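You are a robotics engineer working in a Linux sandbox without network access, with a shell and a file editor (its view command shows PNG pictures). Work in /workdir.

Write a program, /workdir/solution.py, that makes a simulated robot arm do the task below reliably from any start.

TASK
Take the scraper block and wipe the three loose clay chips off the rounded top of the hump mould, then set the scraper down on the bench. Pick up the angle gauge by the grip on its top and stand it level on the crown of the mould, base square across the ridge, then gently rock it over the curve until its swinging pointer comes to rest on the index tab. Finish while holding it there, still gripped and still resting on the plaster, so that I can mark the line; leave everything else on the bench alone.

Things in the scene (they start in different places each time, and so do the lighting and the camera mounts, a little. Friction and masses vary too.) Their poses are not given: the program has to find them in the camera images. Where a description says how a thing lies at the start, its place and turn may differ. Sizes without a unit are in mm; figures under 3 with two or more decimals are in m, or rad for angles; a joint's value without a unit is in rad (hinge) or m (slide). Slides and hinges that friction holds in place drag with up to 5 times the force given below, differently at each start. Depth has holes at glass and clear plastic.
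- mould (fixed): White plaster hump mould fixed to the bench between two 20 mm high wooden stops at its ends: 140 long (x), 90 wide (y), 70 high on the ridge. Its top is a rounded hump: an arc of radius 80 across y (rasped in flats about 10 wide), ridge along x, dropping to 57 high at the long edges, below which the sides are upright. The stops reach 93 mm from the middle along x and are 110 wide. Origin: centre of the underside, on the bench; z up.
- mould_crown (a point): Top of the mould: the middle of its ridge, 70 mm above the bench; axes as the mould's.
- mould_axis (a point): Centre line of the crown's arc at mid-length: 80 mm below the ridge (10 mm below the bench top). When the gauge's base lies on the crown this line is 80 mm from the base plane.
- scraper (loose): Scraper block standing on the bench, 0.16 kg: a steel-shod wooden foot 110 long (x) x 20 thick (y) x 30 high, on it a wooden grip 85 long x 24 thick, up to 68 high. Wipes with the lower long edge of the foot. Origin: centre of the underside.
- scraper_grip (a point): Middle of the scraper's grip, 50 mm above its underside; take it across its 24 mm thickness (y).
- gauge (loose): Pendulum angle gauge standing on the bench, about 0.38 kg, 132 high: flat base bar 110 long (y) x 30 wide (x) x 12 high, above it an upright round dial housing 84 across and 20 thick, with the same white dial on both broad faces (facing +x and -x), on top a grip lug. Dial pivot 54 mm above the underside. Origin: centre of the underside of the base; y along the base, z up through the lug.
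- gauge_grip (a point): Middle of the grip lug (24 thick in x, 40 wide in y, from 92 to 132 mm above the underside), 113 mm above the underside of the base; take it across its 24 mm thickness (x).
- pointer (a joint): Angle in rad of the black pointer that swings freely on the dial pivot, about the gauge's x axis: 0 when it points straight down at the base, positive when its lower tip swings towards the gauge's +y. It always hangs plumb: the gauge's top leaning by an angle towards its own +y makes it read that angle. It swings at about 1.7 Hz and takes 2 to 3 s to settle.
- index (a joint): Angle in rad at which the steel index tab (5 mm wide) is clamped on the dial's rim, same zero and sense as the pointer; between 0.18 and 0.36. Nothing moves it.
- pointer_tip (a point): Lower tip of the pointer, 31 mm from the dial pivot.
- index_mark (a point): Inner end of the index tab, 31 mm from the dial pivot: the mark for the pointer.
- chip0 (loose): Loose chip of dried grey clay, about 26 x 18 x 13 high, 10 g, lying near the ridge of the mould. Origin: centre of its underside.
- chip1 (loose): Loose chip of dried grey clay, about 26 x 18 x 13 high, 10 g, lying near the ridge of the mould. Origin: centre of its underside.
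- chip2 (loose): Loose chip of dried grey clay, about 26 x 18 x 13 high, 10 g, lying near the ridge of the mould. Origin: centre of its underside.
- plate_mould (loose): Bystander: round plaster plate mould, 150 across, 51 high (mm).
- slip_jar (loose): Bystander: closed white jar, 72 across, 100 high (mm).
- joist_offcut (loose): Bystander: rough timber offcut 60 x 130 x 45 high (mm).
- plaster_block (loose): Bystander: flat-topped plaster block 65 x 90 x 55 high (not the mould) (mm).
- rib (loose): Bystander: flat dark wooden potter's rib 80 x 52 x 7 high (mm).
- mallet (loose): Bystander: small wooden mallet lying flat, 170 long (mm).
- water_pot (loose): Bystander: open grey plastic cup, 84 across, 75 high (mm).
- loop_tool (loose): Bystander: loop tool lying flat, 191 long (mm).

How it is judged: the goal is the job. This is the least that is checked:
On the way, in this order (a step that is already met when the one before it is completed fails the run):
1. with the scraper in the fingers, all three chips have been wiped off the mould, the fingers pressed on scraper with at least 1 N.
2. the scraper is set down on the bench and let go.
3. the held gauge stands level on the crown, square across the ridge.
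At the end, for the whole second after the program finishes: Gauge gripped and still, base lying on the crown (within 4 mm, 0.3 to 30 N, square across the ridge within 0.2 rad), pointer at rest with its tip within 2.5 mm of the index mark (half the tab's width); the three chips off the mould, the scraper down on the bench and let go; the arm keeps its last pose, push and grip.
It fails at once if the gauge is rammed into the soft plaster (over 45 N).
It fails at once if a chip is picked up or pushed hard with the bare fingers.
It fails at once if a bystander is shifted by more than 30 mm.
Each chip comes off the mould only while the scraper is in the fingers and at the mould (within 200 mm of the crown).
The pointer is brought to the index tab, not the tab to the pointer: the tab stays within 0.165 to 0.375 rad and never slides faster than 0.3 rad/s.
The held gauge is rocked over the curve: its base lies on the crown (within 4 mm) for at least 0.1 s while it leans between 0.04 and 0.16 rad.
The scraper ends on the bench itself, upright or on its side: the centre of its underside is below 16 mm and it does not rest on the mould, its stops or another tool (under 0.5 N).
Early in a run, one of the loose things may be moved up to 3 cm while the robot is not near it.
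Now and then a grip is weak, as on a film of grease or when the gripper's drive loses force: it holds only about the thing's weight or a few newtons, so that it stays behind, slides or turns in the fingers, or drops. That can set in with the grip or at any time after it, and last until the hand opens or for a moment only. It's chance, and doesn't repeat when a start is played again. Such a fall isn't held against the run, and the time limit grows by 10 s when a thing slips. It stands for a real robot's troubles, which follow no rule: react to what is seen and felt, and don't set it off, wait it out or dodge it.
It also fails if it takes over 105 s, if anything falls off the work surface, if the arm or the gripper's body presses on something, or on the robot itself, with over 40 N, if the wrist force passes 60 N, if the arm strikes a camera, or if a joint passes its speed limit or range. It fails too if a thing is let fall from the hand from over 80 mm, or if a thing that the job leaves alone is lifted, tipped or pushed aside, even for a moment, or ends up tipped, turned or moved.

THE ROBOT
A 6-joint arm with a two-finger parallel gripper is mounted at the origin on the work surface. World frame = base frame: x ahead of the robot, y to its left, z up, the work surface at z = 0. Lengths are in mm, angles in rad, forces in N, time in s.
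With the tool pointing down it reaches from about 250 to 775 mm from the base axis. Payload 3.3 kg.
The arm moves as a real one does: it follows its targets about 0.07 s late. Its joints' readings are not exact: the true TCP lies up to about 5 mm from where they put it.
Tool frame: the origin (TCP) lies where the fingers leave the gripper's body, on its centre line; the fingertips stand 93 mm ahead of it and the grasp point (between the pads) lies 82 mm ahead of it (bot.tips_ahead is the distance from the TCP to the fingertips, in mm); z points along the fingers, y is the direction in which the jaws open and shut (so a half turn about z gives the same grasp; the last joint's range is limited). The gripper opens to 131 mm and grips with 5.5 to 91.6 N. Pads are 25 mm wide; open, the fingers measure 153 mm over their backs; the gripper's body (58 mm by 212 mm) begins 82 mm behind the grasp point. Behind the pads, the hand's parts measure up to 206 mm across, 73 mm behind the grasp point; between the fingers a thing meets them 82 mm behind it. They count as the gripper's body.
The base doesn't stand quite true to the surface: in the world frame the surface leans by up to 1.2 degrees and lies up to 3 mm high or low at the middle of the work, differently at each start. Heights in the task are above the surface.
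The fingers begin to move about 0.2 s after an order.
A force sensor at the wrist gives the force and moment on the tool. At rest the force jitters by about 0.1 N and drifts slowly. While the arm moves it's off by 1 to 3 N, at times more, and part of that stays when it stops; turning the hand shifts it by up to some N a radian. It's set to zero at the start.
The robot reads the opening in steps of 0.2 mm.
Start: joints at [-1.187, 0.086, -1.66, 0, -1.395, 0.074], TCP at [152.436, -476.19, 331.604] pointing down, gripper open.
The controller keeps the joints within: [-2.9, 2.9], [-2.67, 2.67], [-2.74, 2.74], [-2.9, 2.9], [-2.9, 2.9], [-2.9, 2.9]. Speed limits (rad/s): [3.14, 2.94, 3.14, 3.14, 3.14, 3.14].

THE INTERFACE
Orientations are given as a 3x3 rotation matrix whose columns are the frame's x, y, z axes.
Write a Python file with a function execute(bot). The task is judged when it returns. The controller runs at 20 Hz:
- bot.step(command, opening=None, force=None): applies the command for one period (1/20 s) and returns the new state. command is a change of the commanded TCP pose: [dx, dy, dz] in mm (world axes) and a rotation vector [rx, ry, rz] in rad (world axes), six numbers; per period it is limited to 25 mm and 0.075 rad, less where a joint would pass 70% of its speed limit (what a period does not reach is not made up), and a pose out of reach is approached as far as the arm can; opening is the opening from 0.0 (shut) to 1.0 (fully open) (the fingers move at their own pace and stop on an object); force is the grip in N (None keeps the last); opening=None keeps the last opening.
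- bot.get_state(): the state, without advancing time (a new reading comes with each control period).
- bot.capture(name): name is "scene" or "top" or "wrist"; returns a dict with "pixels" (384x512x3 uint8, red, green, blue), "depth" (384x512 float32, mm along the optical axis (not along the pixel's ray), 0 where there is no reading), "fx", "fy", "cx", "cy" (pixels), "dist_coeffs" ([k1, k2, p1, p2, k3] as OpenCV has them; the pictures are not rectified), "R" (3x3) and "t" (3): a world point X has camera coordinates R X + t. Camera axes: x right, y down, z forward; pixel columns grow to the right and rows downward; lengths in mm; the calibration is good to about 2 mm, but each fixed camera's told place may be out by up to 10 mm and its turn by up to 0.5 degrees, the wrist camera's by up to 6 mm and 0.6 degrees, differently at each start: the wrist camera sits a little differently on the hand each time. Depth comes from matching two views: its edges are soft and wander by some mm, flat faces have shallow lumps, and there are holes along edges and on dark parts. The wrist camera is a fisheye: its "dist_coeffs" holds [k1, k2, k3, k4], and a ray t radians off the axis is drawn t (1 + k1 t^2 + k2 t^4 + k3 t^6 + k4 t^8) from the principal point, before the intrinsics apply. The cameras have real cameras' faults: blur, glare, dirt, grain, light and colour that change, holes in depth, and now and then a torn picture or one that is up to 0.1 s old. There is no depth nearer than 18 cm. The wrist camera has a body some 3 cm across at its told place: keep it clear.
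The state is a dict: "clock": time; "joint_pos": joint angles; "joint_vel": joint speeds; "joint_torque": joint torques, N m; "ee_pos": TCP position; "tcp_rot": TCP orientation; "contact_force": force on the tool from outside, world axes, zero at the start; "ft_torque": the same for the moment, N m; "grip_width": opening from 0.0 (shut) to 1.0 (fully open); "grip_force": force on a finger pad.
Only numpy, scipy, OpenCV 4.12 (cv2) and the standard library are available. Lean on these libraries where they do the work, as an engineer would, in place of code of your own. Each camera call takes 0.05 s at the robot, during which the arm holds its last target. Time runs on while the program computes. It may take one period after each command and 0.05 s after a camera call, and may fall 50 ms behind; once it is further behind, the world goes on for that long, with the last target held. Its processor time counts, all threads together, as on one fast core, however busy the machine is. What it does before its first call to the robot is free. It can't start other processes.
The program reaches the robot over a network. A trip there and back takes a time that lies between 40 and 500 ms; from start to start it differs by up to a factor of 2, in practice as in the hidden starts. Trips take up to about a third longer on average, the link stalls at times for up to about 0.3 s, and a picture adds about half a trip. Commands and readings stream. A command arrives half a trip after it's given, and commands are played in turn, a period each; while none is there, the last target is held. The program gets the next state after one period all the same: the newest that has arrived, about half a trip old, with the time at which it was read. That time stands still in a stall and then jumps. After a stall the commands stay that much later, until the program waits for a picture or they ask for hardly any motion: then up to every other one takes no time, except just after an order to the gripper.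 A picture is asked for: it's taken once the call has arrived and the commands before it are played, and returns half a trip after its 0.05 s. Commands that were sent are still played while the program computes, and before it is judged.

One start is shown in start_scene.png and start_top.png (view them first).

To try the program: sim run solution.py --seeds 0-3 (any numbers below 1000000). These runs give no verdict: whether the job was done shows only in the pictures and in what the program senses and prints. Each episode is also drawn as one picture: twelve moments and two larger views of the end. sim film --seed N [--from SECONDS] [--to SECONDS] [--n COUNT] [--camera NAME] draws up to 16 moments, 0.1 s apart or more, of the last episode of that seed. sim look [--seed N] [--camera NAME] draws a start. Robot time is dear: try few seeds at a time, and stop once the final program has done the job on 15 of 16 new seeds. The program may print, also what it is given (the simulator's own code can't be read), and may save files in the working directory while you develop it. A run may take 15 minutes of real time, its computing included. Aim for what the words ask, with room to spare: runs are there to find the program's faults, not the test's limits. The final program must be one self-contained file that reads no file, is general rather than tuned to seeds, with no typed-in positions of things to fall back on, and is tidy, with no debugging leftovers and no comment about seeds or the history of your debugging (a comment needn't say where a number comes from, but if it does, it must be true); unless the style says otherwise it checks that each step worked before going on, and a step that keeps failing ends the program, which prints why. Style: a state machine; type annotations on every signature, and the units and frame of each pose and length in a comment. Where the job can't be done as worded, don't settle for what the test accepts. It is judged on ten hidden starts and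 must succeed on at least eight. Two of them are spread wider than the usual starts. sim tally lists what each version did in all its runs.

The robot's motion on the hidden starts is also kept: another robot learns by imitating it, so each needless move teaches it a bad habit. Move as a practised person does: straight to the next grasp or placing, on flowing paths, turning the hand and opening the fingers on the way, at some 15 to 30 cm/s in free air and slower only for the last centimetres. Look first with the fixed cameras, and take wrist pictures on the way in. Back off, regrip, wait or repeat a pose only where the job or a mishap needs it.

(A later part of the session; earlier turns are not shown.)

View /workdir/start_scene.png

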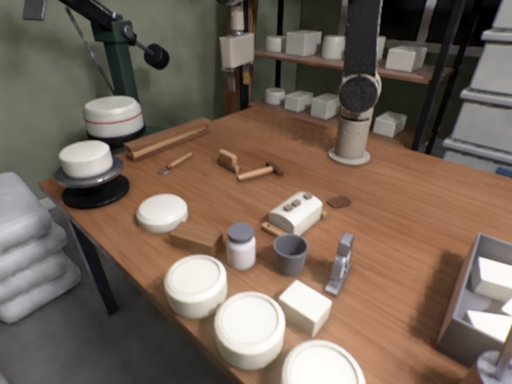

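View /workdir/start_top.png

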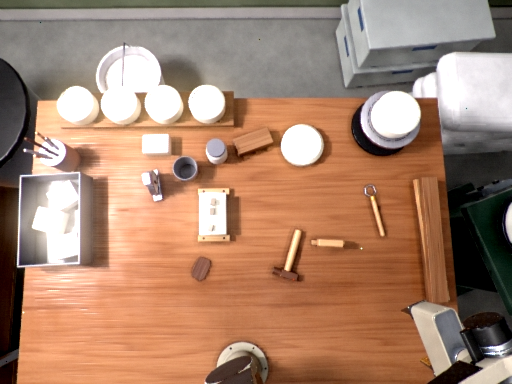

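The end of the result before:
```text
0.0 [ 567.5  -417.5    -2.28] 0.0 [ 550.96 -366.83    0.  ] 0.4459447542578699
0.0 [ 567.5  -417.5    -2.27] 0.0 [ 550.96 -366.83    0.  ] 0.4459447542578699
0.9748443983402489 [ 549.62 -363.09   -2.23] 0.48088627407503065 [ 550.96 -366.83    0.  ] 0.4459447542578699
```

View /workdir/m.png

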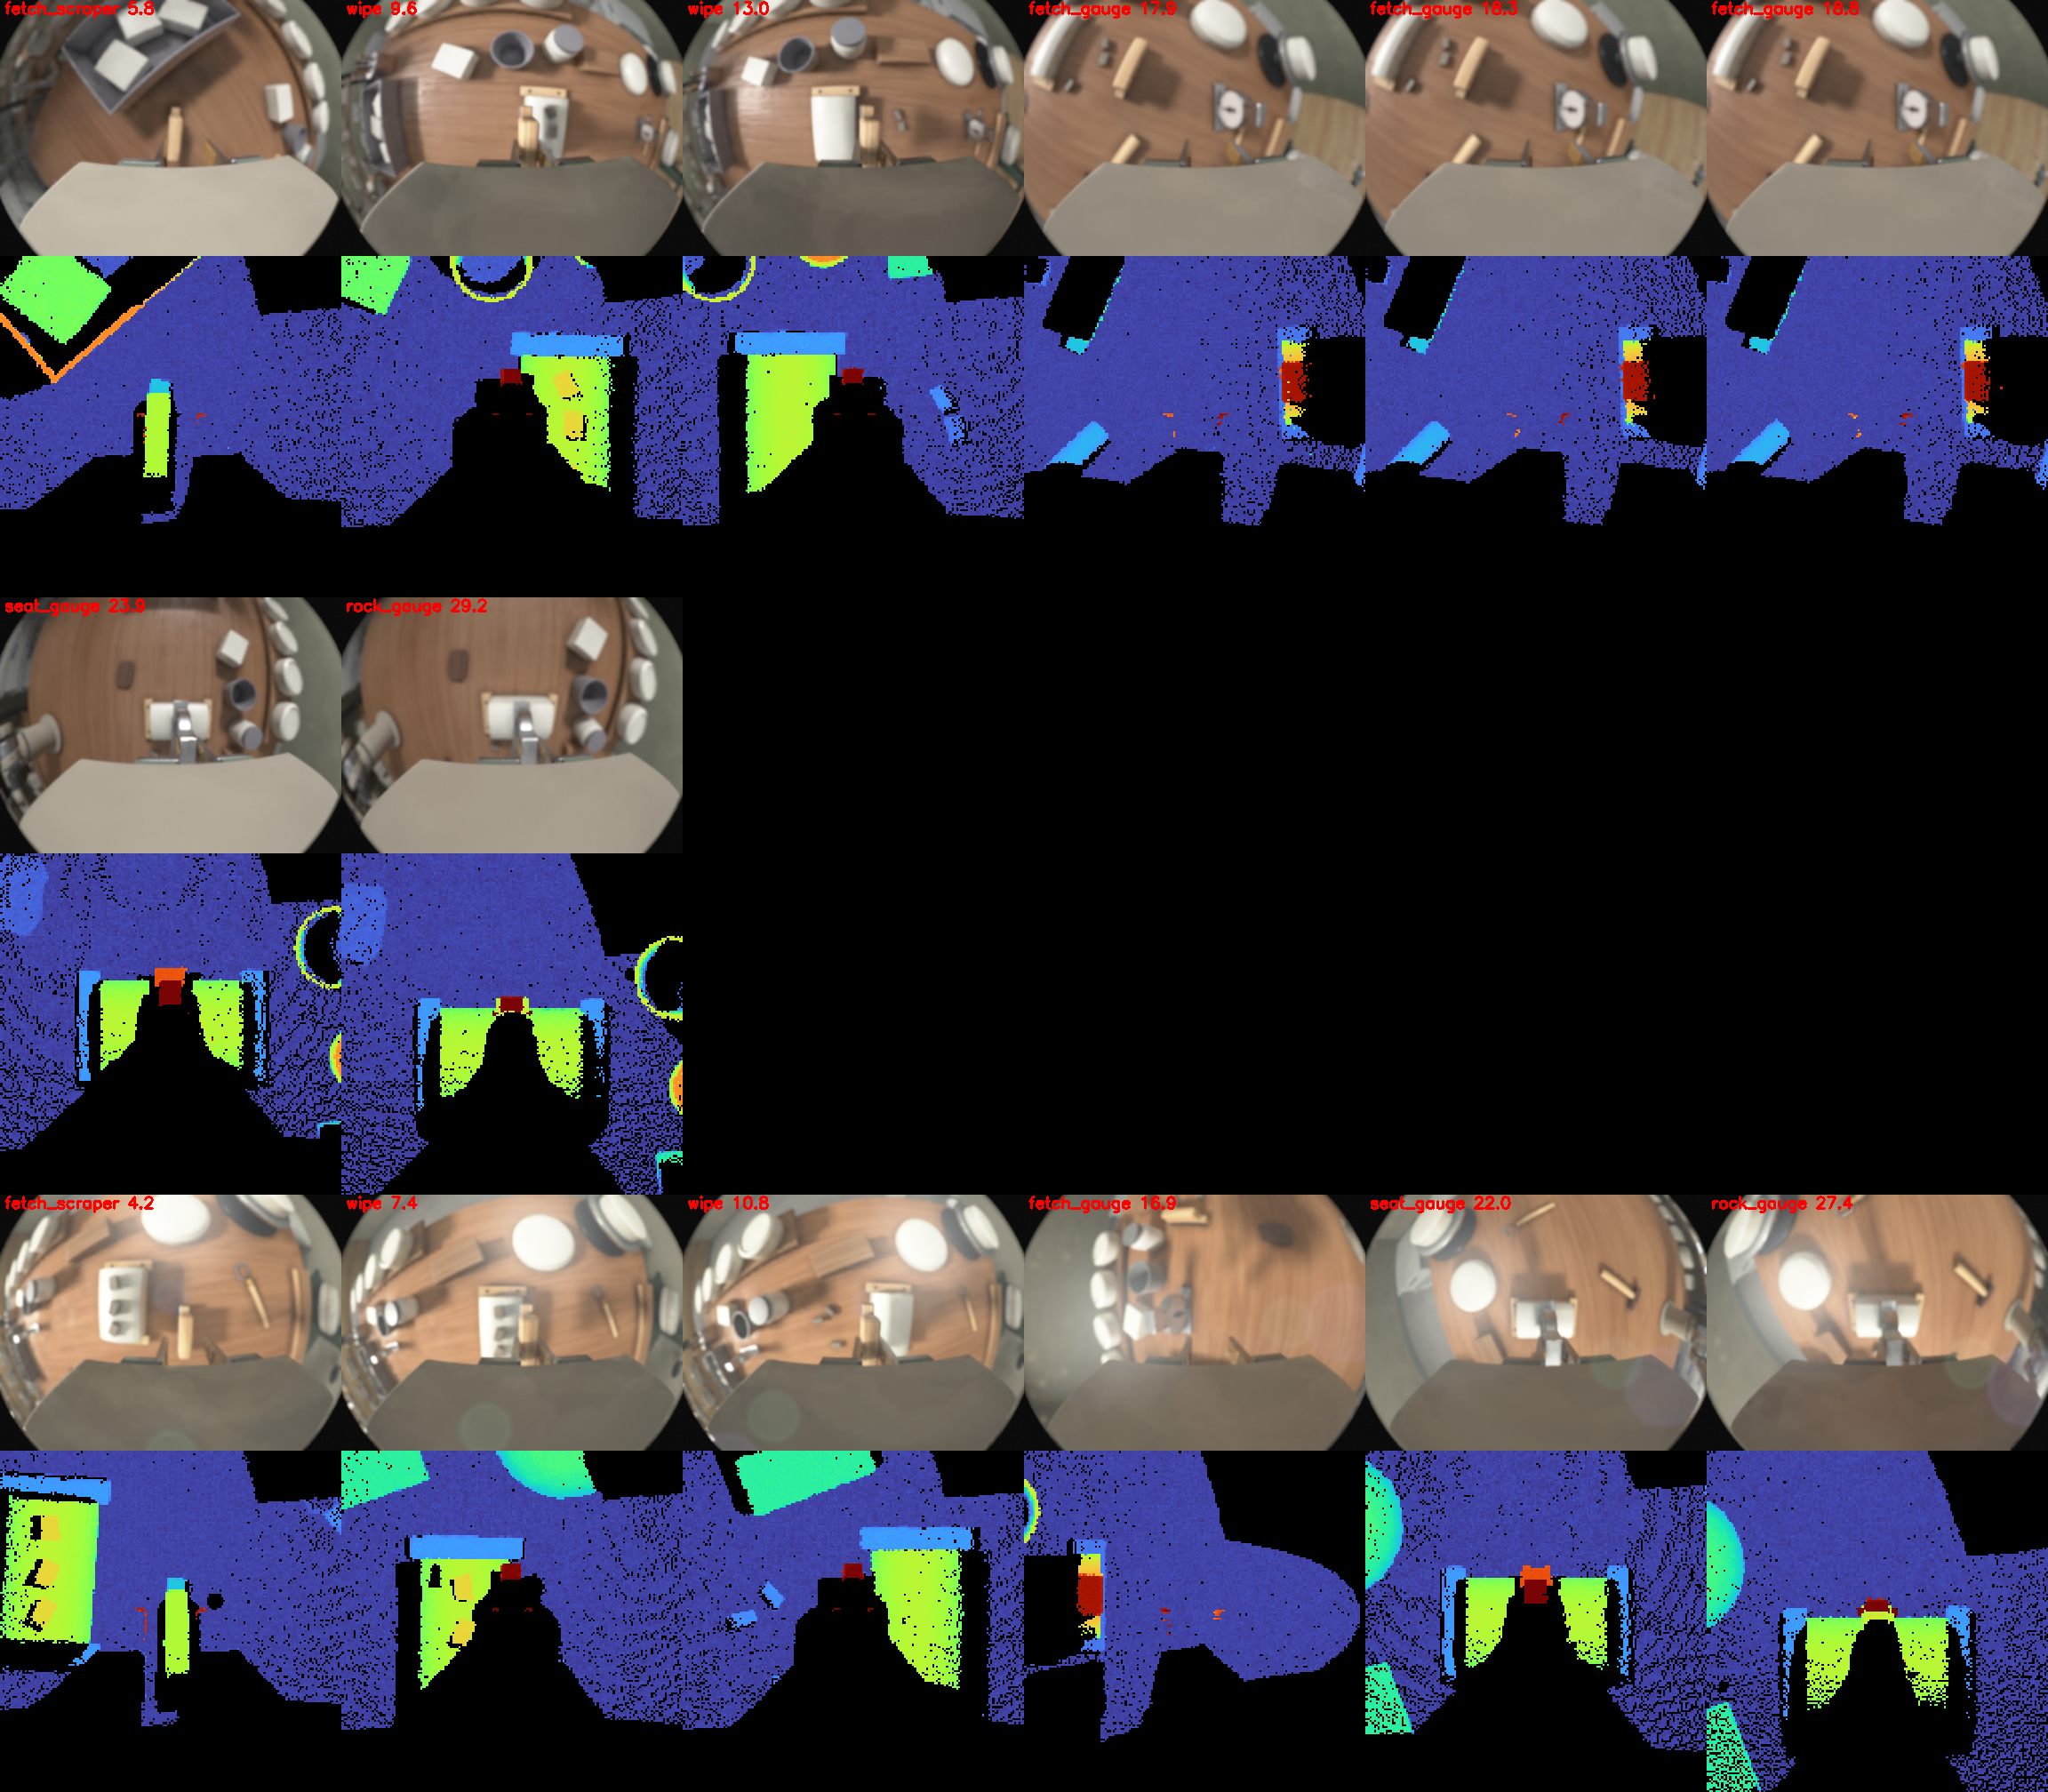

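```bash
cd /workdir; cat > ed.py <<'E'
s=open('solution.py').read()
def rep(a,b):
    global s
    assert s.count(a)==1,(s.count(a),a);s=s.replace(a,b)
rep("unseen_cost = 0.15 * model ** 2 + 20","unseen_cost = 0.6 * model ** 2 + 20")
rep("frame(motion[:3] - (0, 0, 0), motion","frame(motion[:3], motion")
rep("WIPE_SPEED = 90.0           # mm/s\n","WIPE_SPEED = 70.0           # mm/s\nLANDING_SPEED = 45.0        # mm/s, the last millimetres before a touch\n")
rep("WIPE_GAP = 2.0 ","WIPE_GAP = 2.5 ")
rep("SEAT_FORCE = 8.0            # N of the gauge on the crown\n","SEAT_FORCE = 8.0            # N of the gauge on the crown\nSEAT_BAND = (5.5, 15.0)     # N, between which that force is left alone at rest\n")
rep('''    grip_z: float = 0.0  # mm, height of the grip point in the model frame
''','''    height: float             # mm, model z
    grip_z: float = 0.0       # mm, model z of the grip point
    grip_length: float = 0.0  # mm, of the grip along model x
''')
rep('''MOULD = Shape("mould", mould_distance)
SCRAPER = Shape("scraper", scraper_distance, 51.0)
GAUGE = Shape("gauge", gauge_distance, 113.0)''','''MOULD = Shape("mould", mould_distance, 70.0)
SCRAPER = Shape("scraper", scraper_distance, 68.0, 51.0, 85.0)
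GAUGE = Shape("gauge", gauge_distance, 132.0, 113.0, 40.0)''')
rep('''Finds a thing that rests on the bench in a given attitude, by its height map.''','''Finds a thing that stands upright on the bench, by its height map.''')
rep('''    def __init__(self, shape: Shape, rest: Frame, turn: float) -> None:
        """`rest`: the model frame over the bench frame's origin; `turn`: rad of yaw to search."""
''','''    def __init__(self, shape: Shape) -> None:
''')
rep('''np.arange(0, turn, np.pi / 18):
            attitude = frame(rotvec=(0, 0, yaw)) @ rest''','''np.arange(0, np.pi, np.pi / 18):
            attitude = frame(rotvec=(0, 0, yaw))''')
rep('''        standing = place[2, 2] > 0.9
        place = fit_shape(self.shape, points, place, (0, 1, 5) if standing else range(6),
                          (12, 2 * noise))
''','''        place = fit_shape(self.shape, points, place, (0, 1, 5), (12, 2 * noise))
''')
rep('''def find_chips(''','''def find_fallen(shape: Shape, points: Array, strange: Array) -> Frame:
    """Model frame of a tool that has come to rest anyhow among the `strange` ones of the points.

    Points are in mm in the bench frame, and exclude the bench itself.
    """
    cells = np.floor((strange[:, :2] - MAP_CORNER) / CELL).astype(int).clip(0, np.r_[MAP_SHAPE] - 1)
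    taken = np.zeros(MAP_SHAPE, bool)
    taken[tuple(cells.T)] = True
    labels = ndimage.label(ndimage.binary_dilation(taken))[0][tuple(cells.T)]
    matches = []
    for label, size in Counter(labels).most_common(2):
        if size < 150:
            break
        heap = strange[labels == label]
        centre, sides, degrees = cv2.minAreaRect(heap[:, :2].astype("f4"))
        top = np.percentile(heap[:, 2], 97)
        heap = heap[::len(heap) // 400 + 1]
        yaw = np.radians(degrees + 90 * (sides[0] < sides[1]))
        guesses = [frame((*centre, top - shape.height), (0, 0, yaw))]
        guesses += [frame((*centre, top - 14), (0, 0, yaw + turn)) @ frame(rotvec=(np.pi / 2, 0, 0))
                    @ frame((0, 0, -shape.height / 2)) for turn in np.arange(8) * np.pi / 4]
        fits = [fit_shape(shape, heap, guess, range(6), (40, 8)) for guess in guesses]
        best = max(fits, key=lambda fit: agreement(shape, heap, fit, 2.0)[0])
        best = fit_shape(shape, points, best, range(6), (5, 3))
        count, share = agreement(shape, strange, best, 2.5)
        if share > 0.8 and count > 0.6 * size:
            matches.append((count, best))
    if not matches:
        raise Mishap(f"the {shape.name} cannot be found")
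    return max(matches, key=lambda match: match[0])[1]


def find_chips(''')
# arm
rep('''        self.gripping = False
        self.tare''','''        self.gripping = False
        self.fresh = True        # whether the last period brought a new reading
        self.tare''')
rep('''        self.state = self.bot.step(np.r_[new[:3, 3] - old[:3, 3], turn],
                                   None if opening is None else opening / FULL_OPENING, GRIP_FORCE)
        self.pose = pose
''','''        state = self.bot.step(np.r_[new[:3, 3] - old[:3, 3], turn],
                              None if opening is None else opening / FULL_OPENING, GRIP_FORCE)
        self.fresh = state["clock"] > self.state["clock"]
        self.state, self.pose = state, pose
''')
rep('''            if self.pose[2] <= lowest and lead < 1.0:
                break
            advance = float(np.clip(2.0 - lead, 0, 0.25))
            self.step(at_height(self.pose, max(lowest, self.pose[2] - advance)))
''','''            if self.pose[2] + lead <= lowest:
                break
            advance = float(np.clip(0.22 * (3.0 - lead), 0, 0.4)) * self.fresh
            self.step(at_height(self.pose, self.pose[2] - advance))
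''')
i=s.index("class State(Enum):")
s=s[:i]+open('job.txt').read()
open('solution.py','w').write(s)
E
cat > job.txt <<'E'
class State(Enum):
    SURVEY = auto()
    SIGHT_SCRAPER = auto()
    GRASP = auto()
    WIPE = auto()
    PARK_SCRAPER = auto()
    READ_GAUGE = auto()
    SEAT_GAUGE = auto()
    ROCK_GAUGE = auto()
    LET_GO = auto()
    SEARCH = auto()
    STAND_UP = auto()
    DONE = auto()


class Job:
    """Each state's method does its step, checks it, and returns the next state."""
    arm: Arm
    wrist_lens: Lens
    wrist_offset: Array            # mm, hand frame: error of the wrist camera's told place
    heights: NDArray[np.float32]   # mm above the bench: height map of all that is not in the hand
    scenery: NDArray[np.float32]   # the same at the start, without the tools, grown by a margin

    def __init__(self, bot: Any) -> None:
        self.bot = bot
        self.finders = {shape: Finder(shape) for shape in (MOULD, SCRAPER, GAUGE)}
        self.place: dict[Shape, Frame] = {}  # model frames in the bench frame, as last seen
        self.tool = SCRAPER                  # the tool that is being worked with
        self.held = np.eye(4)                # its model frame in the hand frame
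        self.floor = 0.0                     # mm, bench-frame z of the bench top near the hand
        self.wiped = False
        self.index = 0.0                     # rad, the tab's angle towards the gauge's model +x
        self.seated = False                  # whether the gauge is on the crown
        self.sink = 0.0                      # mm that the gauge is commanded into the crown
        self.touch = 0.0                     # mm of read sink at which the crown was felt
        self.failures: Counter[State] = Counter()

    def run(self) -> None:
        steps = {State.SURVEY: self.survey, State.SIGHT_SCRAPER: self.sight_scraper,
                 State.GRASP: self.grasp, State.WIPE: self.wipe,
                 State.PARK_SCRAPER: self.park_scraper, State.READ_GAUGE: self.read_gauge,
                 State.SEAT_GAUGE: self.seat_gauge, State.ROCK_GAUGE: self.rock_gauge,
                 State.LET_GO: self.let_go, State.SEARCH: self.search,
                 State.STAND_UP: self.stand_up}
        state = State.SURVEY
        while state is not State.DONE:
            try:
                state = steps[state]()
            except Mishap as mishap:
                self.failures[state] += 1
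                print(f"{state.name}: {mishap}")
                if self.failures[state] >= MAX_FAILURES:
                    print(f"Giving up: {state.name} has failed {MAX_FAILURES} times.")
                    return
                if isinstance(mishap, Slip) or state in (State.GRASP, State.STAND_UP):
                    state = State.LET_GO
        print(f"Done: the gauge is held on the crown, leaning {abs(self.index):.2f} rad.")

    # ---- seeing

    def look(self) -> View:
        """Let the arm come to rest and take a wrist picture."""
        self.arm.hold(0.15)
        picture = self.bot.capture("wrist")
        self.arm.state = self.bot.get_state()
        hand = self.arm.measured()
        shift = hand[:3, :3] @ self.wrist_offset
        eye = into(self.arm.bench, -picture["t"] @ picture["R"]) - shift
        view = levelled(into(self.arm.bench, self.wrist_lens.points(picture)) - shift, eye,
                        hand[:3, 3])
        fingers = box_distance(into(hand, view.points), (0, 0, -40),
                               (15, self.arm.opening / 2 + 18, 55)) < 0
        view.points = view.points[~fingers]
        self.floor = view.floor
        return view

    def look_around(self) -> View:
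        """Look while touching nothing, and bring the height map up to date."""
        view = self.look()
        self.arm.rest()
        hand = self.arm.measured()
        points = view.points[np.linalg.norm(view.points[:, :2] - hand[:2, 3], axis=1) < 330]
        if self.arm.gripping:
            points = points[self.tool.distance(into(hand @ self.held, points)) > 16]
        fresh = height_map(points, view.floor)
        self.heights = np.where(np.isfinite(fresh), fresh, self.heights)
        return view

    def loose_points(self, view: View) -> Array:
        """The points (mm, bench frame) that belong to neither the bench nor the mould."""
        points = view.points[view.points[:, 2] > view.floor + 6]
        return points[mould_distance(into(self.place[MOULD], points)) > 4]

    def locate(self, view: View) -> bool:
        """Find the tool again, if it is still standing near where it was last seen."""
        last = self.place[self.tool]
        if last[2, 3] < view.floor + 15 and last[2, 2] > 0.999:
            share, place = self.finders[self.tool].find(view, last[:2, 3], 60, 2.5)
        else:
            points = self.loose_points(view)
            place = fit_shape(self.tool, points, last, range(6), (15, 6, 3))
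            count, share = agreement(self.tool, points, place, 2.5)
            share *= count > 200
        if share > 0.7:
            self.place[self.tool] = place if place[:3, 0] @ last[:3, 0] > 0 else place @ HALF_TURN
        return share > 0.7

    def refine_mould(self, view: View) -> Frame:
        """Fit the fixed mould afresh, so that it is known relative to the hand where it is now."""
        guess = self.place[MOULD].copy()
        guess[2, 3] = view.floor
        points = view.points[view.points[:, 2] > view.floor + 5]
        mould = fit_shape(MOULD, points, guess, (0, 1, 5), (20, 8, 3))
        if agreement(MOULD, points, mould, 2.5)[0] < 800:
            raise Mishap("the mould does not show in the wrist picture")
        self.place[MOULD] = mould
        return mould

    def check_held(self, view: View) -> None:
        """Measure how the tool sits in the fingers."""
        hand, points = self.arm.measured(), self.loose_points(view)
        place = fit_shape(self.tool, points, hand @ self.held, (0, 1, 2, 4), (14, 6, 3))
        count, share = agreement(self.tool, points, place, 2.0)
        if count < 60 or share < 0.7:
            raise Slip(f"the {self.tool.name} is not where it was in the fingers")
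        self.held = np.linalg.inv(hand) @ place
        moved = self.held @ self.tool.grasp
        if np.linalg.norm(moved[:3, 3]) > 8 or abs(moved[0, 2]) > 0.12:
            raise Slip(f"the {self.tool.name} has shifted in the fingers")

    def obstacles(self, near: Array, radius: float) -> Array:
        """Tops (mm, bench frame) of the things within radius of `near` (mm, bench xy)."""
        cells = (self.heights > 4.5) & (np.linalg.norm(CELL_XY - near[:2], axis=-1) < radius)
        return np.c_[CELL_XY[cells], self.heights[cells] + self.floor]

    def hand_clearance(self, pose: Pose, opening: float = APPROACH_OPENING) -> float:
        """Least distance (mm) from the hand, at a pose and opening (mm), to things on the bench."""
        points = into(hand_frame(pose), self.obstacles(pose, 330))
        return float(hand_distance(points, opening).min(initial=100))

    def footprint(self, tool: Shape, margin: float) -> NDArray[np.bool_]:
        """The map's cells that lie under a tool, or within margin (mm) of that."""
        place = self.place[tool]
        near = np.linalg.norm(CELL_XY - place[:2, 3], axis=-1) < 160
        cells = np.zeros(MAP_SHAPE, bool)
        for z in np.arange(0, 140, 8) + self.floor:
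            level = np.c_[CELL_XY[near], np.full(near.sum(), z)]
            cells[near] |= tool.distance(into(place, level)) < margin
        return cells

    # ---- moving

    def carrying(self, place: Frame) -> Pose:
        """Pose of the hand that puts the held tool's model frame at `place` (bench frame)."""
        return hand_pose(place @ np.linalg.inv(self.held))

    def nearer_turn(self, place: Frame, grasp: Frame) -> Frame:
        """Of a model frame and its half turn, the one whose grasp the hand turns less to reach."""
        def effort(option: Frame) -> float:
            pose = hand_pose(option @ grasp)
            return abs(pose[3] - self.arm.pose[3]) + 10 * (not wrist_allows(pose))
        return min((place, place @ HALF_TURN), key=effort)

    def travel(self, goal: Pose, opening: float | None = None, landing: bool = False) -> None:
        """Go over whatever is in the way to the goal; a landing ends straight down and slowly."""
        start = self.arm.pose
        middle = (start + goal) / 2
        route = [start[:2], middle[:2] * max(1, 350 / np.linalg.norm(middle[:2])), goal[:2]]
        samples = np.vstack([np.linspace(a, b, 15) for a, b in zip(route, route[1:])])
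        tops = self.obstacles(middle, np.linalg.norm(goal[:2] - middle[:2]) + 200)
        aside = np.linalg.norm(tops[:, None, :2] - samples, axis=-1).min(1)
        hang, spread = (self.tool.grip_z, 75) if self.arm.gripping else (TIPS_AHEAD, 55)
        tilt = max(np.linalg.norm(start[4:]), np.linalg.norm(goal[4:]))
        clear = HEADROOM + max(tops[aside < spread, 2].max(initial=self.floor) + hang,
                               tops[aside < 130 + 60 * tilt, 2].max(initial=self.floor)
                               - BODY_BEHIND + 90 * tilt)
        if self.arm.gripping and start[2] < self.floor + hang + 10:
            clear = max(clear, start[2] + 60)
        first = at_height(start, max(start[2], clear))
        last = at_height(goal, max(goal[2] + 40 * landing, clear))
        between = np.r_[route[1], ((first + last) / 2)[2:]]
        if landing:
            self.arm.move([first, between, last, at_height(goal, goal[2] + 10), goal],
                          [FREE_SPEED] * 4 + [LANDING_SPEED], opening)
        else:
            self.arm.move([first, between, last, goal], [FREE_SPEED] * 4, opening)

    def grip(self, grasp: Frame, thickness: float) -> None:
        """Close on the tool; `grasp` is the hand frame in its model frame, thickness in mm."""
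        self.held = np.linalg.inv(grasp)
        self.arm.close(thickness)
        if self.place[self.tool][2, 3] < self.floor + 30:
            self.heights[self.footprint(self.tool, 9)] = 0

    def free_spot(self, towards: Array, turn: Callable[[Array], Sequence[float]]) -> Frame:
        """A clear place (bench frame) for the held tool, on the way to `towards` (mm, bench xy).

        `turn` gives the headings (rad) that the tool may take at a spot (mm, bench xy).
        """
        room = CELL * ndimage.distance_transform_edt(self.heights < 4.5)
        reach = np.linalg.norm(CELL_XY, axis=-1)
        detour = (1.1 * np.linalg.norm(CELL_XY - self.arm.pose[:2], axis=-1)
                  + np.linalg.norm(CELL_XY - towards[:2], axis=-1))
        usable = (reach > 350) & (reach < 660) & (np.abs(CELL_XY[..., 1]) < 430) & (room > 45)
        if self.tool is SCRAPER:
            usable &= np.linalg.norm(CELL_XY - self.place[GAUGE][:2, 3], axis=-1) > 150
        for spot in CELL_XY[usable][np.argsort(detour[usable])][::4]:
            for yaw in turn(spot):
                place = frame((*spot, self.floor), (0, 0, yaw))
                ends = spot + np.outer((-45, 45), place[:2, 0])
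                if room[tuple(((ends - MAP_CORNER) / CELL).astype(int).T)].min() < 38:
                    continue
                pose = self.carrying(place)
                if wrist_allows(pose) and self.hand_clearance(pose, self.arm.opening + 28) > 15:
                    return place
        raise Mishap(f"there is no room on the bench for the {self.tool.name}")

    def set_down(self, place: Frame) -> bool:
        """Stand the held tool at a place (bench frame) and let go; True if the bench was felt."""
        pose = self.carrying(place)
        self.travel(at_height(pose, pose[2] + 2), landing=True)
        felt = self.arm.touch_down(6, 3.0)
        self.arm.release(self.arm.opening + APPROACH_OPENING - GRIP_THICKNESS)
        self.place[self.tool] = place
        self.heights[self.footprint(self.tool, 1)] = self.tool.height
        return felt

    def set_down_towards(self, towards: Array) -> bool:
        """Set the held tool down, unturned, on the way to a point (mm, bench xy)."""
        yaw = heading(hand_frame(self.arm.pose) @ self.held)
        return self.set_down(self.free_spot(towards, lambda spot: [yaw]))

    # ---- the scraper

    def survey(self) -> State:
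        """Find the bench, the mould and the tools from above, and the fingers from the wrist."""
        top, wrist = self.bot.capture("top"), self.bot.capture("wrist")
        self.wrist_lens = Lens(wrist)
        overhead, close_by = Lens(top).points(top), self.wrist_lens.points(wrist)
        middle = np.array([480.0, 0.0, 0.0])  # mm, world frame: middle of the arm's work area
        normal = (fit_bench(overhead, middle)[0]
                  + fit_bench(close_by, (middle + self.bot.get_state()["ee_pos"]) / 2)[0])
        self.arm = Arm(self.bot, frame(middle, tipping(normal / np.linalg.norm(normal)))
                       @ frame(-middle))
        self.wrist_offset = camera_offset(into(self.arm.bench @ self.arm.measured(), close_by),
                                          self.arm.opening)
        view = levelled(into(self.arm.bench, overhead), -top["t"] @ top["R"], middle)
        for shape, finder in self.finders.items():
            share, self.place[shape] = finder.find(view, middle, 480, 6.0)
            if share < 0.6:
                raise Mishap(f"the {shape.name} does not show in the top picture")
            self.place[shape][2, 3] = 0
        heights = np.nan_to_num(height_map(view.points, view.floor))
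        self.heights = np.where(heights > 15, heights, ndimage.median_filter(heights, 3) - 1.5)
        tools = self.footprint(SCRAPER, 15) | self.footprint(GAUGE, 15)
        self.scenery = ndimage.maximum_filter(np.where(tools, 0, self.heights), 5)
        return State.SIGHT_SCRAPER

    def sight_scraper(self) -> State:
        """Bring the open hand over the scraper, turned so that the camera faces outwards."""
        self.tool = SCRAPER
        if self.place[SCRAPER][:2, 0] @ self.place[SCRAPER][:2, 3] < 0:
            self.place[SCRAPER] = self.place[SCRAPER] @ HALF_TURN
        self.travel(hand_pose(self.place[SCRAPER] @ frame((0, 0, 75)) @ SCRAPER.grasp),
                    APPROACH_OPENING)
        if not self.locate(self.look_around()):
            raise Slip("the scraper is not standing where it was")
        return State.GRASP

    def grasp(self) -> State:
        """Swing in over the tool, come down along its z axis and take it by the grip."""
        place, here = self.place[self.tool], self.arm.pose
        grasp = hand_pose(place @ self.tool.grasp)
        above = hand_pose(place @ frame((0, 0, 60)) @ self.tool.grasp)
        if np.linalg.norm(here[:2] - grasp[:2]) < 15 and here[2] < above[2] - 30:
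            self.arm.move([grasp], [NEAR_SPEED])
        else:
            rise = at_height(0.6 * here + 0.4 * above, max(above[2], 0.6 * here[2] + 0.4 * above[2]))
            self.arm.move([rise, above, grasp], [FREE_SPEED, FREE_SPEED, NEAR_SPEED],
                          APPROACH_OPENING)
        self.grip(self.tool.grasp, GRIP_THICKNESS)
        return State.WIPE if self.tool is SCRAPER else State.SEAT_GAUGE

    def stroke(self, side: float, x: float, first_chip: float) -> list[Pose]:
        """Hand poses that take the scraper's leading edge over the arc and off one long side.

        `side` is the sign of the mould's y to wipe towards, `x` (mm, mould frame) the place along
        the ridge, and `first_chip` (mm from the ridge, towards that side) where the clay begins.
        Past the ridge the scraper leans forward, so that its heel does not hold the edge up.
        """
        poses = []
        back = np.linspace(0, 20, 11)  # mm behind the edge, on the underside
        for edge in np.linspace(first_chip - 14, 54, 16):
            lean = 0.55 * np.arcsin(np.clip(edge, 0, 42) / CROWN_RADIUS)
            under = np.clip(max(edge, min(first_chip + 8, 0)) - back * np.cos(lean), -45, 45)
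            z = (np.sqrt(CROWN_RADIUS ** 2 - under ** 2) - back * np.sin(lean)).max()
            poses.append(self.carrying(
                self.place[MOULD]
                @ frame((x, side * edge, z + CROWN_AXIS_Z + WIPE_GAP), (-side * lean, 0, 0))
                @ frame((0, -side * 10, 0))))
        return poses

    def wiping_side(self) -> float:
        """Sign of the mould's y on which the chips can fall clear, by choice away from the hand."""
        mould = self.place[MOULD]
        tops = into(mould, self.obstacles(mould[:2, 3], 260))
        tops = tops[mould_distance(tops) > 22]

        def merit(side: float) -> float:
            room = box_distance(tops[:, :2], (0, side * 65), (50, 20)).min(initial=55)
            clearance = self.hand_clearance(self.stroke(side, 0, 0)[-1])
            onward = into(mould, self.arm.pose[:3])[1] * side < 0
            return room + 4 * min(clearance, 15) + 12 * onward
        return max((-1.0, 1.0), key=merit)

    def beside_mould(self, side: float) -> Pose:
        """Pose, on the given side of the mould's y, from which the camera sees all of its top."""
        return self.carrying(self.place[MOULD] @ frame((-38, side * 58, 108)))

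    def inspect_mould(self) -> Array:
        """Check the held tool and the mould; returns the clay on it (mm, mould frame)."""
        view = self.look_around()
        mould = self.refine_mould(view)
        self.check_held(view)
        clay = find_chips(view, mould)
        self.wiped = len(clay) < 25
        return clay

    def wipe(self) -> State:
        self.place[MOULD] = self.nearer_turn(self.place[MOULD], SCRAPER.grasp)
        side = self.wiping_side()
        self.travel(self.beside_mould(-side))
        clay = self.inspect_mould()
        if not self.wiped:
            low, high = np.percentile(clay[:, 0], (1, 99))
            x = float(np.clip(0, high - 56, low + 56)) if high - low < 112 else (low + high) / 2
            poses = self.stroke(side, x, min(-22.0, np.percentile(side * clay[:, 1], 1)))
            lead_in = poses[0] + np.r_[1.5 * (poses[0] - poses[1])[:2], 14, 0, 0, 0]
            self.arm.move([lead_in, *poses, at_height(poses[-1], poses[-1][2] + 25),
                           self.beside_mould(side)],
                          [NEAR_SPEED] + [WIPE_SPEED] * len(poses) + [NEAR_SPEED, FREE_SPEED])
            self.inspect_mould()
        if not self.wiped:
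            raise Mishap("clay is left on the mould")
        return State.PARK_SCRAPER

    def park_scraper(self) -> State:
        if not self.set_down_towards(self.place[GAUGE][:2, 3]):
            raise Slip("the scraper was let go without feeling the bench")
        return State.READ_GAUGE

    # ---- the gauge

    def dial_viewpoint(self) -> Pose:
        """The nearest clear pose, turned for the grasp, from which the camera sees a dial."""
        gauge = self.place[GAUGE]
        tops = into(gauge, self.obstacles(gauge[:2, 3], 200))
        shift = 15 * (self.failures[State.READ_GAUGE] % 3)  # mm: a new angle moves any glare
        options = []
        for side, (away, z, lean) in product((-1, 1), ((105, 120, 0.45), (120, 150, 0.45),
                                                       (90, 165, 0.6))):
            pose = hand_pose(gauge @ frame((-45 - shift, side * (away + shift), z),
                                           (-side * lean, 0, 0)) @ DOWN)
            sight = np.linspace((0, side * 40, 50), (30, side * 190, 280), 12)
            hidden = ((np.linalg.norm(tops[:, None, :2] - sight[:, :2], axis=-1) < 14)
                      & (tops[:, None, 2] > sight[:, 2])).any()
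            wrist = (hand_frame(pose) @ frame((0, 0, -2 * GRASP_AHEAD)))[:2, 3]
            unfit = self.hand_clearance(pose) < 25 or not 280 < np.linalg.norm(wrist) < 720
            options.append((np.linalg.norm(pose[:2] - self.arm.pose[:2]) + 3 * z
                            + 500 * hidden + 1000 * unfit, pose))
        return min(options, key=lambda option: option[0])[1]

    def read_gauge(self) -> State:
        """On the way in, find the gauge and read where its index tab is clamped."""
        self.tool = GAUGE
        self.place[GAUGE] = self.nearer_turn(self.place[GAUGE], GAUGE.grasp)
        self.travel(self.dial_viewpoint(), APPROACH_OPENING)
        view = self.look_around()
        if not self.locate(view):
            raise Slip("the gauge is not standing where it was")
        angles, evidence = read_index(view, self.place[GAUGE])
        best = angles[evidence.argmax()]
        if evidence.max() < max(4.5, 2 * evidence[angles * best < 0].max()):
            raise Mishap("the index tab cannot be made out")
        self.index = float(np.sign(best) * np.clip(abs(best), *INDEX_RANGE))
        return State.GRASP

    def rolled(self, lean: float, sink: float) -> Frame:
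        """The gauge (bench frame) rolled by lean (rad) towards its +x, sink (mm) into the crown."""
        across = self.nearer_turn(self.place[MOULD] @ frame(rotvec=(0, 0, np.pi / 2)), GAUGE.grasp)
        return (across @ frame((0, 0, CROWN_AXIS_Z), (0, lean, 0))
                @ frame((-CROWN_RADIUS * lean, 0, CROWN_RADIUS - sink)))

    def read_lean(self) -> float:
        """The held gauge's lean (rad) towards its +x, which is what the plumb pointer shows."""
        return float(-np.arcsin((self.arm.measured() @ self.held)[2, 0]))

    def read_sink(self) -> float:
        """How far (mm) the arm's readings put the gauge's base inside the crown."""
        axis = (self.place[MOULD] @ frame((0, 0, CROWN_AXIS_Z)))[:3, 3]
        return float(CROWN_RADIUS + into(self.arm.measured() @ self.held, axis)[2])

    def push(self) -> float:
        """Force (N) between gauge and crown; checks that the gauge is not sliding instead."""
        if self.read_sink() > self.touch + 2.5:
            raise Slip("the gauge gives way in the fingers")
        return float(-self.arm.force @ self.arm.measured()[:3, 2])

    def roll(self, start: float, end: float, seconds: float) -> None:
        """Roll the gauge between two leans (rad), keeping it pressed lightly on the plaster."""
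        # Joint friction takes up much of the command's lead at rest, and lets go once they turn.
        self.sink = min(self.sink, self.read_sink() + 0.5)
        for t in np.linspace(0, 1, round(seconds / PERIOD) + 1)[1:]:
            lean = start + (end - start) * (1 - np.cos(np.pi * t)) / 2
            self.sink += float(np.clip(0.012 * (SEAT_FORCE - self.push()), -0.3, 0.1)) * self.arm.fresh
            self.arm.step(self.carrying(self.rolled(lean, self.sink)))

    def settle(self, lean: float, seconds: float) -> None:
        """At a lean (rad), adjust the push until it has stayed in its band for that long."""
        steady = 0.0
        for _ in range(120):
            push = self.push()
            change = 0.1 * (push < SEAT_BAND[0]) - 0.15 * (push > SEAT_BAND[1])
            steady = 0.0 if change else steady + PERIOD * self.arm.fresh
            if steady >= seconds:
                return
            self.sink += change * self.arm.fresh
            self.arm.step(self.carrying(self.rolled(lean, self.sink)))
        raise Slip("the gauge does not rest steadily on the crown")

    def seat_gauge(self) -> State:
        """Stand the gauge level on the crown, square across the ridge."""
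        self.seated = False
        self.travel(self.carrying(self.rolled(0, -28)))
        self.inspect_mould()
        if not self.wiped:
            raise Slip("there is still clay on the mould")
        self.arm.move([self.carrying(self.rolled(0, sink)) for sink in (-10, -2)],
                      [NEAR_SPEED, LANDING_SPEED])
        self.seated = True
        if not self.arm.touch_down(6, 3.0):
            raise Slip("the crown was not felt")
        self.touch = self.read_sink()
        self.sink = self.carrying(self.rolled(0, 0))[2] - self.arm.pose[2]
        self.settle(0, 0.5)
        return State.ROCK_GAUGE

    def rock_gauge(self) -> State:
        """Rock to the index, check the lean by camera, and hold while the pointer settles."""
        lean, error = 0.0, self.index
        for _ in range(4):
            self.roll(lean, lean + error, 0.6 + 5 * abs(error))
            lean += error
            self.settle(lean, 0.4)
            planned = self.held
            self.check_held(self.look())
            error = self.index - self.read_lean()
            self.held = planned
            if abs(error) < LEAN_TOLERANCE:
                self.settle(lean, 0.3)
                return State.DONE
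        raise Slip("the gauge does not keep its lean")

    # ---- after a mishap

    def let_go(self) -> State:
        """Get the tool out of the fingers without harm, so that it can be taken afresh."""
        seated, self.seated = self.seated, False
        if not self.arm.gripping:
            self.arm.release(max(APPROACH_OPENING, self.arm.opening + 10))
        elif seated:
            hand = self.arm.measured()
            self.held = np.linalg.inv(hand) @ fit_shape(
                GAUGE, self.loose_points(self.look()), hand @ self.held, (0, 1, 2, 4), (25, 10, 3))
            lean = self.read_lean()
            back = self.rolled(0, 0) @ np.linalg.inv(self.rolled(lean, 0))
            self.arm.move([hand_pose(self.rolled(part, 0) @ np.linalg.inv(self.rolled(lean, 0)) @ hand)
                           for part in np.linspace(lean, 0, 6)], [LANDING_SPEED] * 6)
            self.place[GAUGE] = back @ hand @ self.held
            self.arm.release(APPROACH_OPENING)
            if self.locate(self.look()):
                return State.GRASP
        else:
            self.set_down_towards(self.arm.pose)
        return State.SEARCH

    def search(self) -> State:
        """Find the tool after it has left the fingers, and go on from how it lies."""
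        here, last = self.arm.pose, self.place[self.tool]
        tries = self.failures[State.SEARCH]
        if tries == 0 and np.linalg.norm(here[:2] - last[:2, 3]) < 90:
            self.travel(np.r_[here[:2], max(here[2], last[2, 3] + self.tool.height + 50),
                              here[3], 0, 0], APPROACH_OPENING)
            if self.locate(self.look_around()):
                return self.resume(self.place[self.tool][:3, 0] @ last[:3, 0] > 0.8)
        behind = here[:2] - (50 + 40 * tries) * np.array([np.cos(here[3]), np.sin(here[3])])
        behind *= np.clip(np.linalg.norm(behind), 330, 680) / np.linalg.norm(behind)
        self.travel(np.r_[behind, self.floor + 260, here[3], 0, 0], APPROACH_OPENING)
        points = self.loose_points(self.look_around())
        points = points[np.linalg.norm(points[:, :2] - here[:2], axis=1) < 330]
        cells = ((points[:, :2] - MAP_CORNER) / CELL).astype(int).clip(0, np.r_[MAP_SHAPE] - 1)
        other = GAUGE if self.tool is SCRAPER else SCRAPER
        strange = ((points[:, 2] - self.floor > self.scenery[tuple(cells.T)] + 5)
                   & (other.distance(into(self.place[other], points)) > 12))
        self.place[self.tool] = find_fallen(self.tool, points, points[strange])
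        return self.resume(False)

    def resume(self, unturned: bool) -> State:
        """The state to go on with, now that the tool has been found."""
        place = self.place[self.tool]
        upright = place[2, 2] > 0.9
        if self.tool is SCRAPER and self.wiped:
            flat = max(abs(place[2, 1]), place[2, 2]) > 0.997
            if flat and place[2, 3] - self.floor < (3 if upright else 14):
                return State.READ_GAUGE
        if not upright:
            return State.STAND_UP
        if self.tool is GAUGE:
            if not self.wiped:
                return State.SIGHT_SCRAPER
            return State.GRASP if unturned and self.index else State.READ_GAUGE
        self.place[SCRAPER] = self.nearer_turn(place, SCRAPER.grasp)
        return State.GRASP

    def stand_up(self) -> State:
        """Take a fallen tool by its grip with the hand aslant, and swing it up on to its base."""
        place = self.place[self.tool]
        by_ends = abs(place[2, 0]) < abs(place[2, 1])
        thickness = self.tool.grip_length if by_ends else GRIP_THICKNESS
        opening = thickness + 22
        jaws = place[:3, 0 if by_ends else 1]
        up = np.array([0, 0, 1]) - jaws * jaws[2]
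        up /= np.linalg.norm(up)
        fallen = np.arctan2(np.cross(up, place[:3, 2]) @ jaws, up @ place[:3, 2])
        if abs(fallen) > 2.0:
            raise Mishap(f"the {self.tool.name} lies upside down")
        point = (place @ frame((0, 0, self.tool.grip_z)))[:3, 3]
        point[2] = max(point[2], self.floor + 19)
        self.heights[self.footprint(self.tool, 7)] = 0
        options = []
        for slant, flip in product((0.5, 0.4, 0.3), (-1, 1)):
            hand = frame(point)
            ahead = -frame(rotvec=jaws * fallen * slant)[:3, :3] @ up
            hand[:3, :3] = np.c_[np.cross(flip * jaws, ahead), flip * jaws, ahead]
            pose = hand_pose(hand)
            options.append((min(self.hand_clearance(pose, opening), 10) + 8 * slant
                            - abs(pose[3] - np.arctan2(point[1], point[0]))
                            - 100 * (not wrist_allows(pose)), hand))
        hand = max(options, key=lambda option: option[0])[1]
        self.travel(hand_pose(hand), opening, landing=True)
        self.grip(np.linalg.inv(place) @ hand, thickness)

        def turns(spot: Array) -> list[float]:
            """Headings with the jaws along the reach, which keep the wrist away from straight."""
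            bearing = np.arctan2(spot[1], spot[0]) + (0 if by_ends else np.pi / 2)
            return [bearing, bearing + np.pi]
        self.set_down(self.free_spot(point, turns))
        self.index = 0.0
        return State.SEARCH


def execute(bot: Any) -> None:
    Job(bot).run()
E
python3 ed.py; sed -i 's/S.Finder(S.GAUGE,S.frame(),np.pi)/S.Finder(S.GAUGE)/' rp.py; python3 t5.py | grep -v array | head -20; sim run dev.py --seeds 0,1,4,5
```

```text
init 1.4301393032073975
   mould (1430, 0.9309895833333334)   scraper (325, 0.9502923976608187)   gauge (243, 0.9169811320754717)
   mould (1315, 0.9228070175438596)   scraper (273, 0.9446366782006921)   gauge (330, 0.9593023255813954)
   mould (1299, 0.9291845493562232)   scraper (276, 0.9517241379310345)   gauge (274, 0.9288135593220339)
   mould (1281, 0.9255780346820809)   scraper (238, 0.9834710743801653)   gauge (286, 0.9470198675496688)
   mould (1298, 0.9160197600564574)   scraper (290, 0.9731543624161074)   gauge (372, 0.96875)
   mould (1409, 0.9191128506196999)   scraper (259, 0.9592592592592593)   gauge (277, 0.9111842105263158)
   mould (1325, 0.9259259259259259)   scraper (275, 0.9649122807017544)   gauge (283, 0.9464882943143813)
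   mould (1353, 0.9279835390946503)   scraper (281, 0.939799331103679)   gauge (313, 0.937125748502994)
seed 0: ran (33.4 s, 0.53 s of it while the program computed)
  peaks (forces smoothed over 0.04 s; joint_speed as a share of its limit): {'wrist_N': 21.64, 'joint_speed': 0.63}
  printed:
    Done: the gauge is held on the crown, leaning 0.26 rad.
    survey@0.0 sight_scraper@0.7 grasp@5.8 wipe@7.1 park_scraper@13.5 read_gauge@16.3 grasp@19.1 seat_gauge@21.0 rock_gauge@25.9 end 32.0
    held scraper t=9.7 d=[-0.   0.6 -0.2] pitch=0.005 agree=(315, 0.99) lean=-0.005
    chips 757 [-51. -22.  64.] [62. 43. 84.] mould z-floor 0.0
    held scraper t=13.5 d=[ 0.7  0.  -0.8] pitch=0.005 agree=(305, 0.99) lean=-0.004
    chips 0  mould z-floor 0.0
    index -0.255 ev 9.4 other 0.1 agree (3738, 0.97) eye [ 38. 198. 259.]
    held gauge t=24.0 d=[-0.2 -0.3 -0.4] pitch=-0.002 agree=(946, 0.98) lean=0.002
    chips 5 [ 22. -34.  69.] [45. 26. 76.] mould z-floor 0.0
    held gauge t=31.7 d=[-0.2 -0.3 -0.6] pitch=-0.006 agree=(857, 0.97) lean=-0.252
    force [ 0.15 -1.98 13.9 ] offset [-3.07  1.37 -2.11] data/run_2695627_11599.pkl
seed 1: ran (29.05 s, 0.55 s of it while the program computed)
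  peaks (forces smoothed over 0.04 s; joint_speed as a share of its limit): {'wrist_N': 11.15, 'joint_speed': 0.45}
  printed:
    Done: the gauge is held on the crown, leaning 0.29 rad.
    survey@0.0 sight_scraper@0.6 grasp@3.8 wipe@5.1 park_scraper@12.3 read_gauge@15.5 grasp@17.9 seat_gauge@19.8 rock_gauge@23.3 end 27.6
    held scraper t=8.4 d=[ 1.7  0.9 -0.7] pitch=0.010 agree=(298, 0.99) lean=-0.012
    chips 742 [-56. -20.  74.] [54. 14. 84.] mould z-floor 0.0
    held scraper t=12.3 d=[0.7 0.7 0.8] pitch=0.033 agree=(297, 1.0) lean=-0.027
    chips 0  mould z-floor 0.0
    index 0.290 ev 11.2 other 0.1 agree (2739, 0.97) eye [ 43. 217. 296.]
    held gauge t=21.7 d=[ 0.2 -0.3 -0.8] pitch=-0.003 agree=(934, 0.99) lean=0.001
    chips 11 [ 20. -33.  69.] [41. 29. 90.] mould z-floor 0.0
    held gauge t=27.4 d=[-0.1 -0.7 -0.4] pitch=0.003 agree=(952, 0.96) lean=0.284
    force [-2.49  1.8   9.96] offset [-2.21 -4.3  -1.78] data/run_2695384_11601.pkl
seed 4: ran (29.68 s, 0.57 s of it while the program computed)
  peaks (forces smoothed over 0.04 s; joint_speed as a share of its limit): {'wrist_N': 21.76, 'joint_speed': 0.46}
  printed:
    Done: the gauge is held on the crown, leaning 0.29 rad.
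    survey@0.0 sight_scraper@0.6 grasp@4.6 wipe@6.0 park_scraper@12.4 read_gauge@14.8 grasp@17.1 seat_gauge@19.0 rock_gauge@23.9 end 28.3
    held scraper t=8.5 d=[ 0.6  1.  -0.4] pitch=0.004 agree=(282, 1.0) lean=-0.005
    chips 778 [-56. -13.  75.] [55. 14. 84.] mould z-floor 0.0
    held scraper t=12.4 d=[ 1.   0.9 -1. ] pitch=-0.002 agree=(272, 1.0) lean=0.003
    chips 3 [-53.  21.  67.] [-8. 38. 81.] mould z-floor 0.0
    index 0.285 ev 10.9 other -2.7 agree (3770, 0.98) eye [  21. -161.  283.]
    held gauge t=22.4 d=[ 0.8  0.6 -1.2] pitch=-0.003 agree=(902, 0.98) lean=0.002
    chips 9 [-57. -37.  67.] [-24.  36.  82.] mould z-floor 0.0
    held gauge t=28.1 d=[ 0.9  0.7 -1. ] pitch=-0.003 agree=(947, 0.99) lean=0.284
    force [-2.09 -1.37 11.72] offset [ 1.4  -0.29  3.84] data/run_2695565_11603.pkl
seed 5: ran (32.18 s, 0.55 s of it while the program computed)
  peaks (forces smoothed over 0.04 s; joint_speed as a share of its limit): {'wrist_N': 19.96, 'joint_speed': 0.5}
  printed:
    Done: the gauge is held on the crown, leaning 0.34 rad.
    survey@0.0 sight_scraper@0.8 grasp@6.4 wipe@7.9 park_scraper@15.1 read_gauge@18.0 grasp@20.6 seat_gauge@22.6 rock_gauge@26.5 end 30.7
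    held scraper t=11.2 d=[ 0.3  0.2 -0.2] pitch=0.009 agree=(263, 0.98) lean=-0.010
    chips 724 [-63. -15.  72.] [56. 31. 84.] mould z-floor 0.0
    held scraper t=15.1 d=[ 0.7  0.7 -0.3] pitch=0.011 agree=(276, 1.0) lean=-0.003
    chips 0  mould z-floor 0.0
    index -0.335 ev 12.3 other 0.8 agree (3597, 0.97) eye [ 29. 204. 269.]
    held gauge t=24.8 d=[ 0.4 -0.1 -0.9] pitch=-0.001 agree=(870, 0.98) lean=0.002
    chips 6 [ 20. -27.  70.] [47. 35. 75.] mould z-floor 0.0
    held gauge t=30.5 d=[ 0.4 -0.3 -0.9] pitch=-0.003 agree=(887, 0.98) lean=-0.334
    force [-1.02 -2.26  9.85] offset [4.59 1.33 1.8 ] data/run_2695716_11604.pkl
seed 0 drawn, picture: /workdir/pics/film_19_0.png
seed 1 drawn, picture: /workdir/pics/film_19_1.png
seed 4 drawn, picture: /workdir/pics/film_19_4.png
seed 5 drawn, picture: /workdir/pics/film_19_5.png
4 run
```

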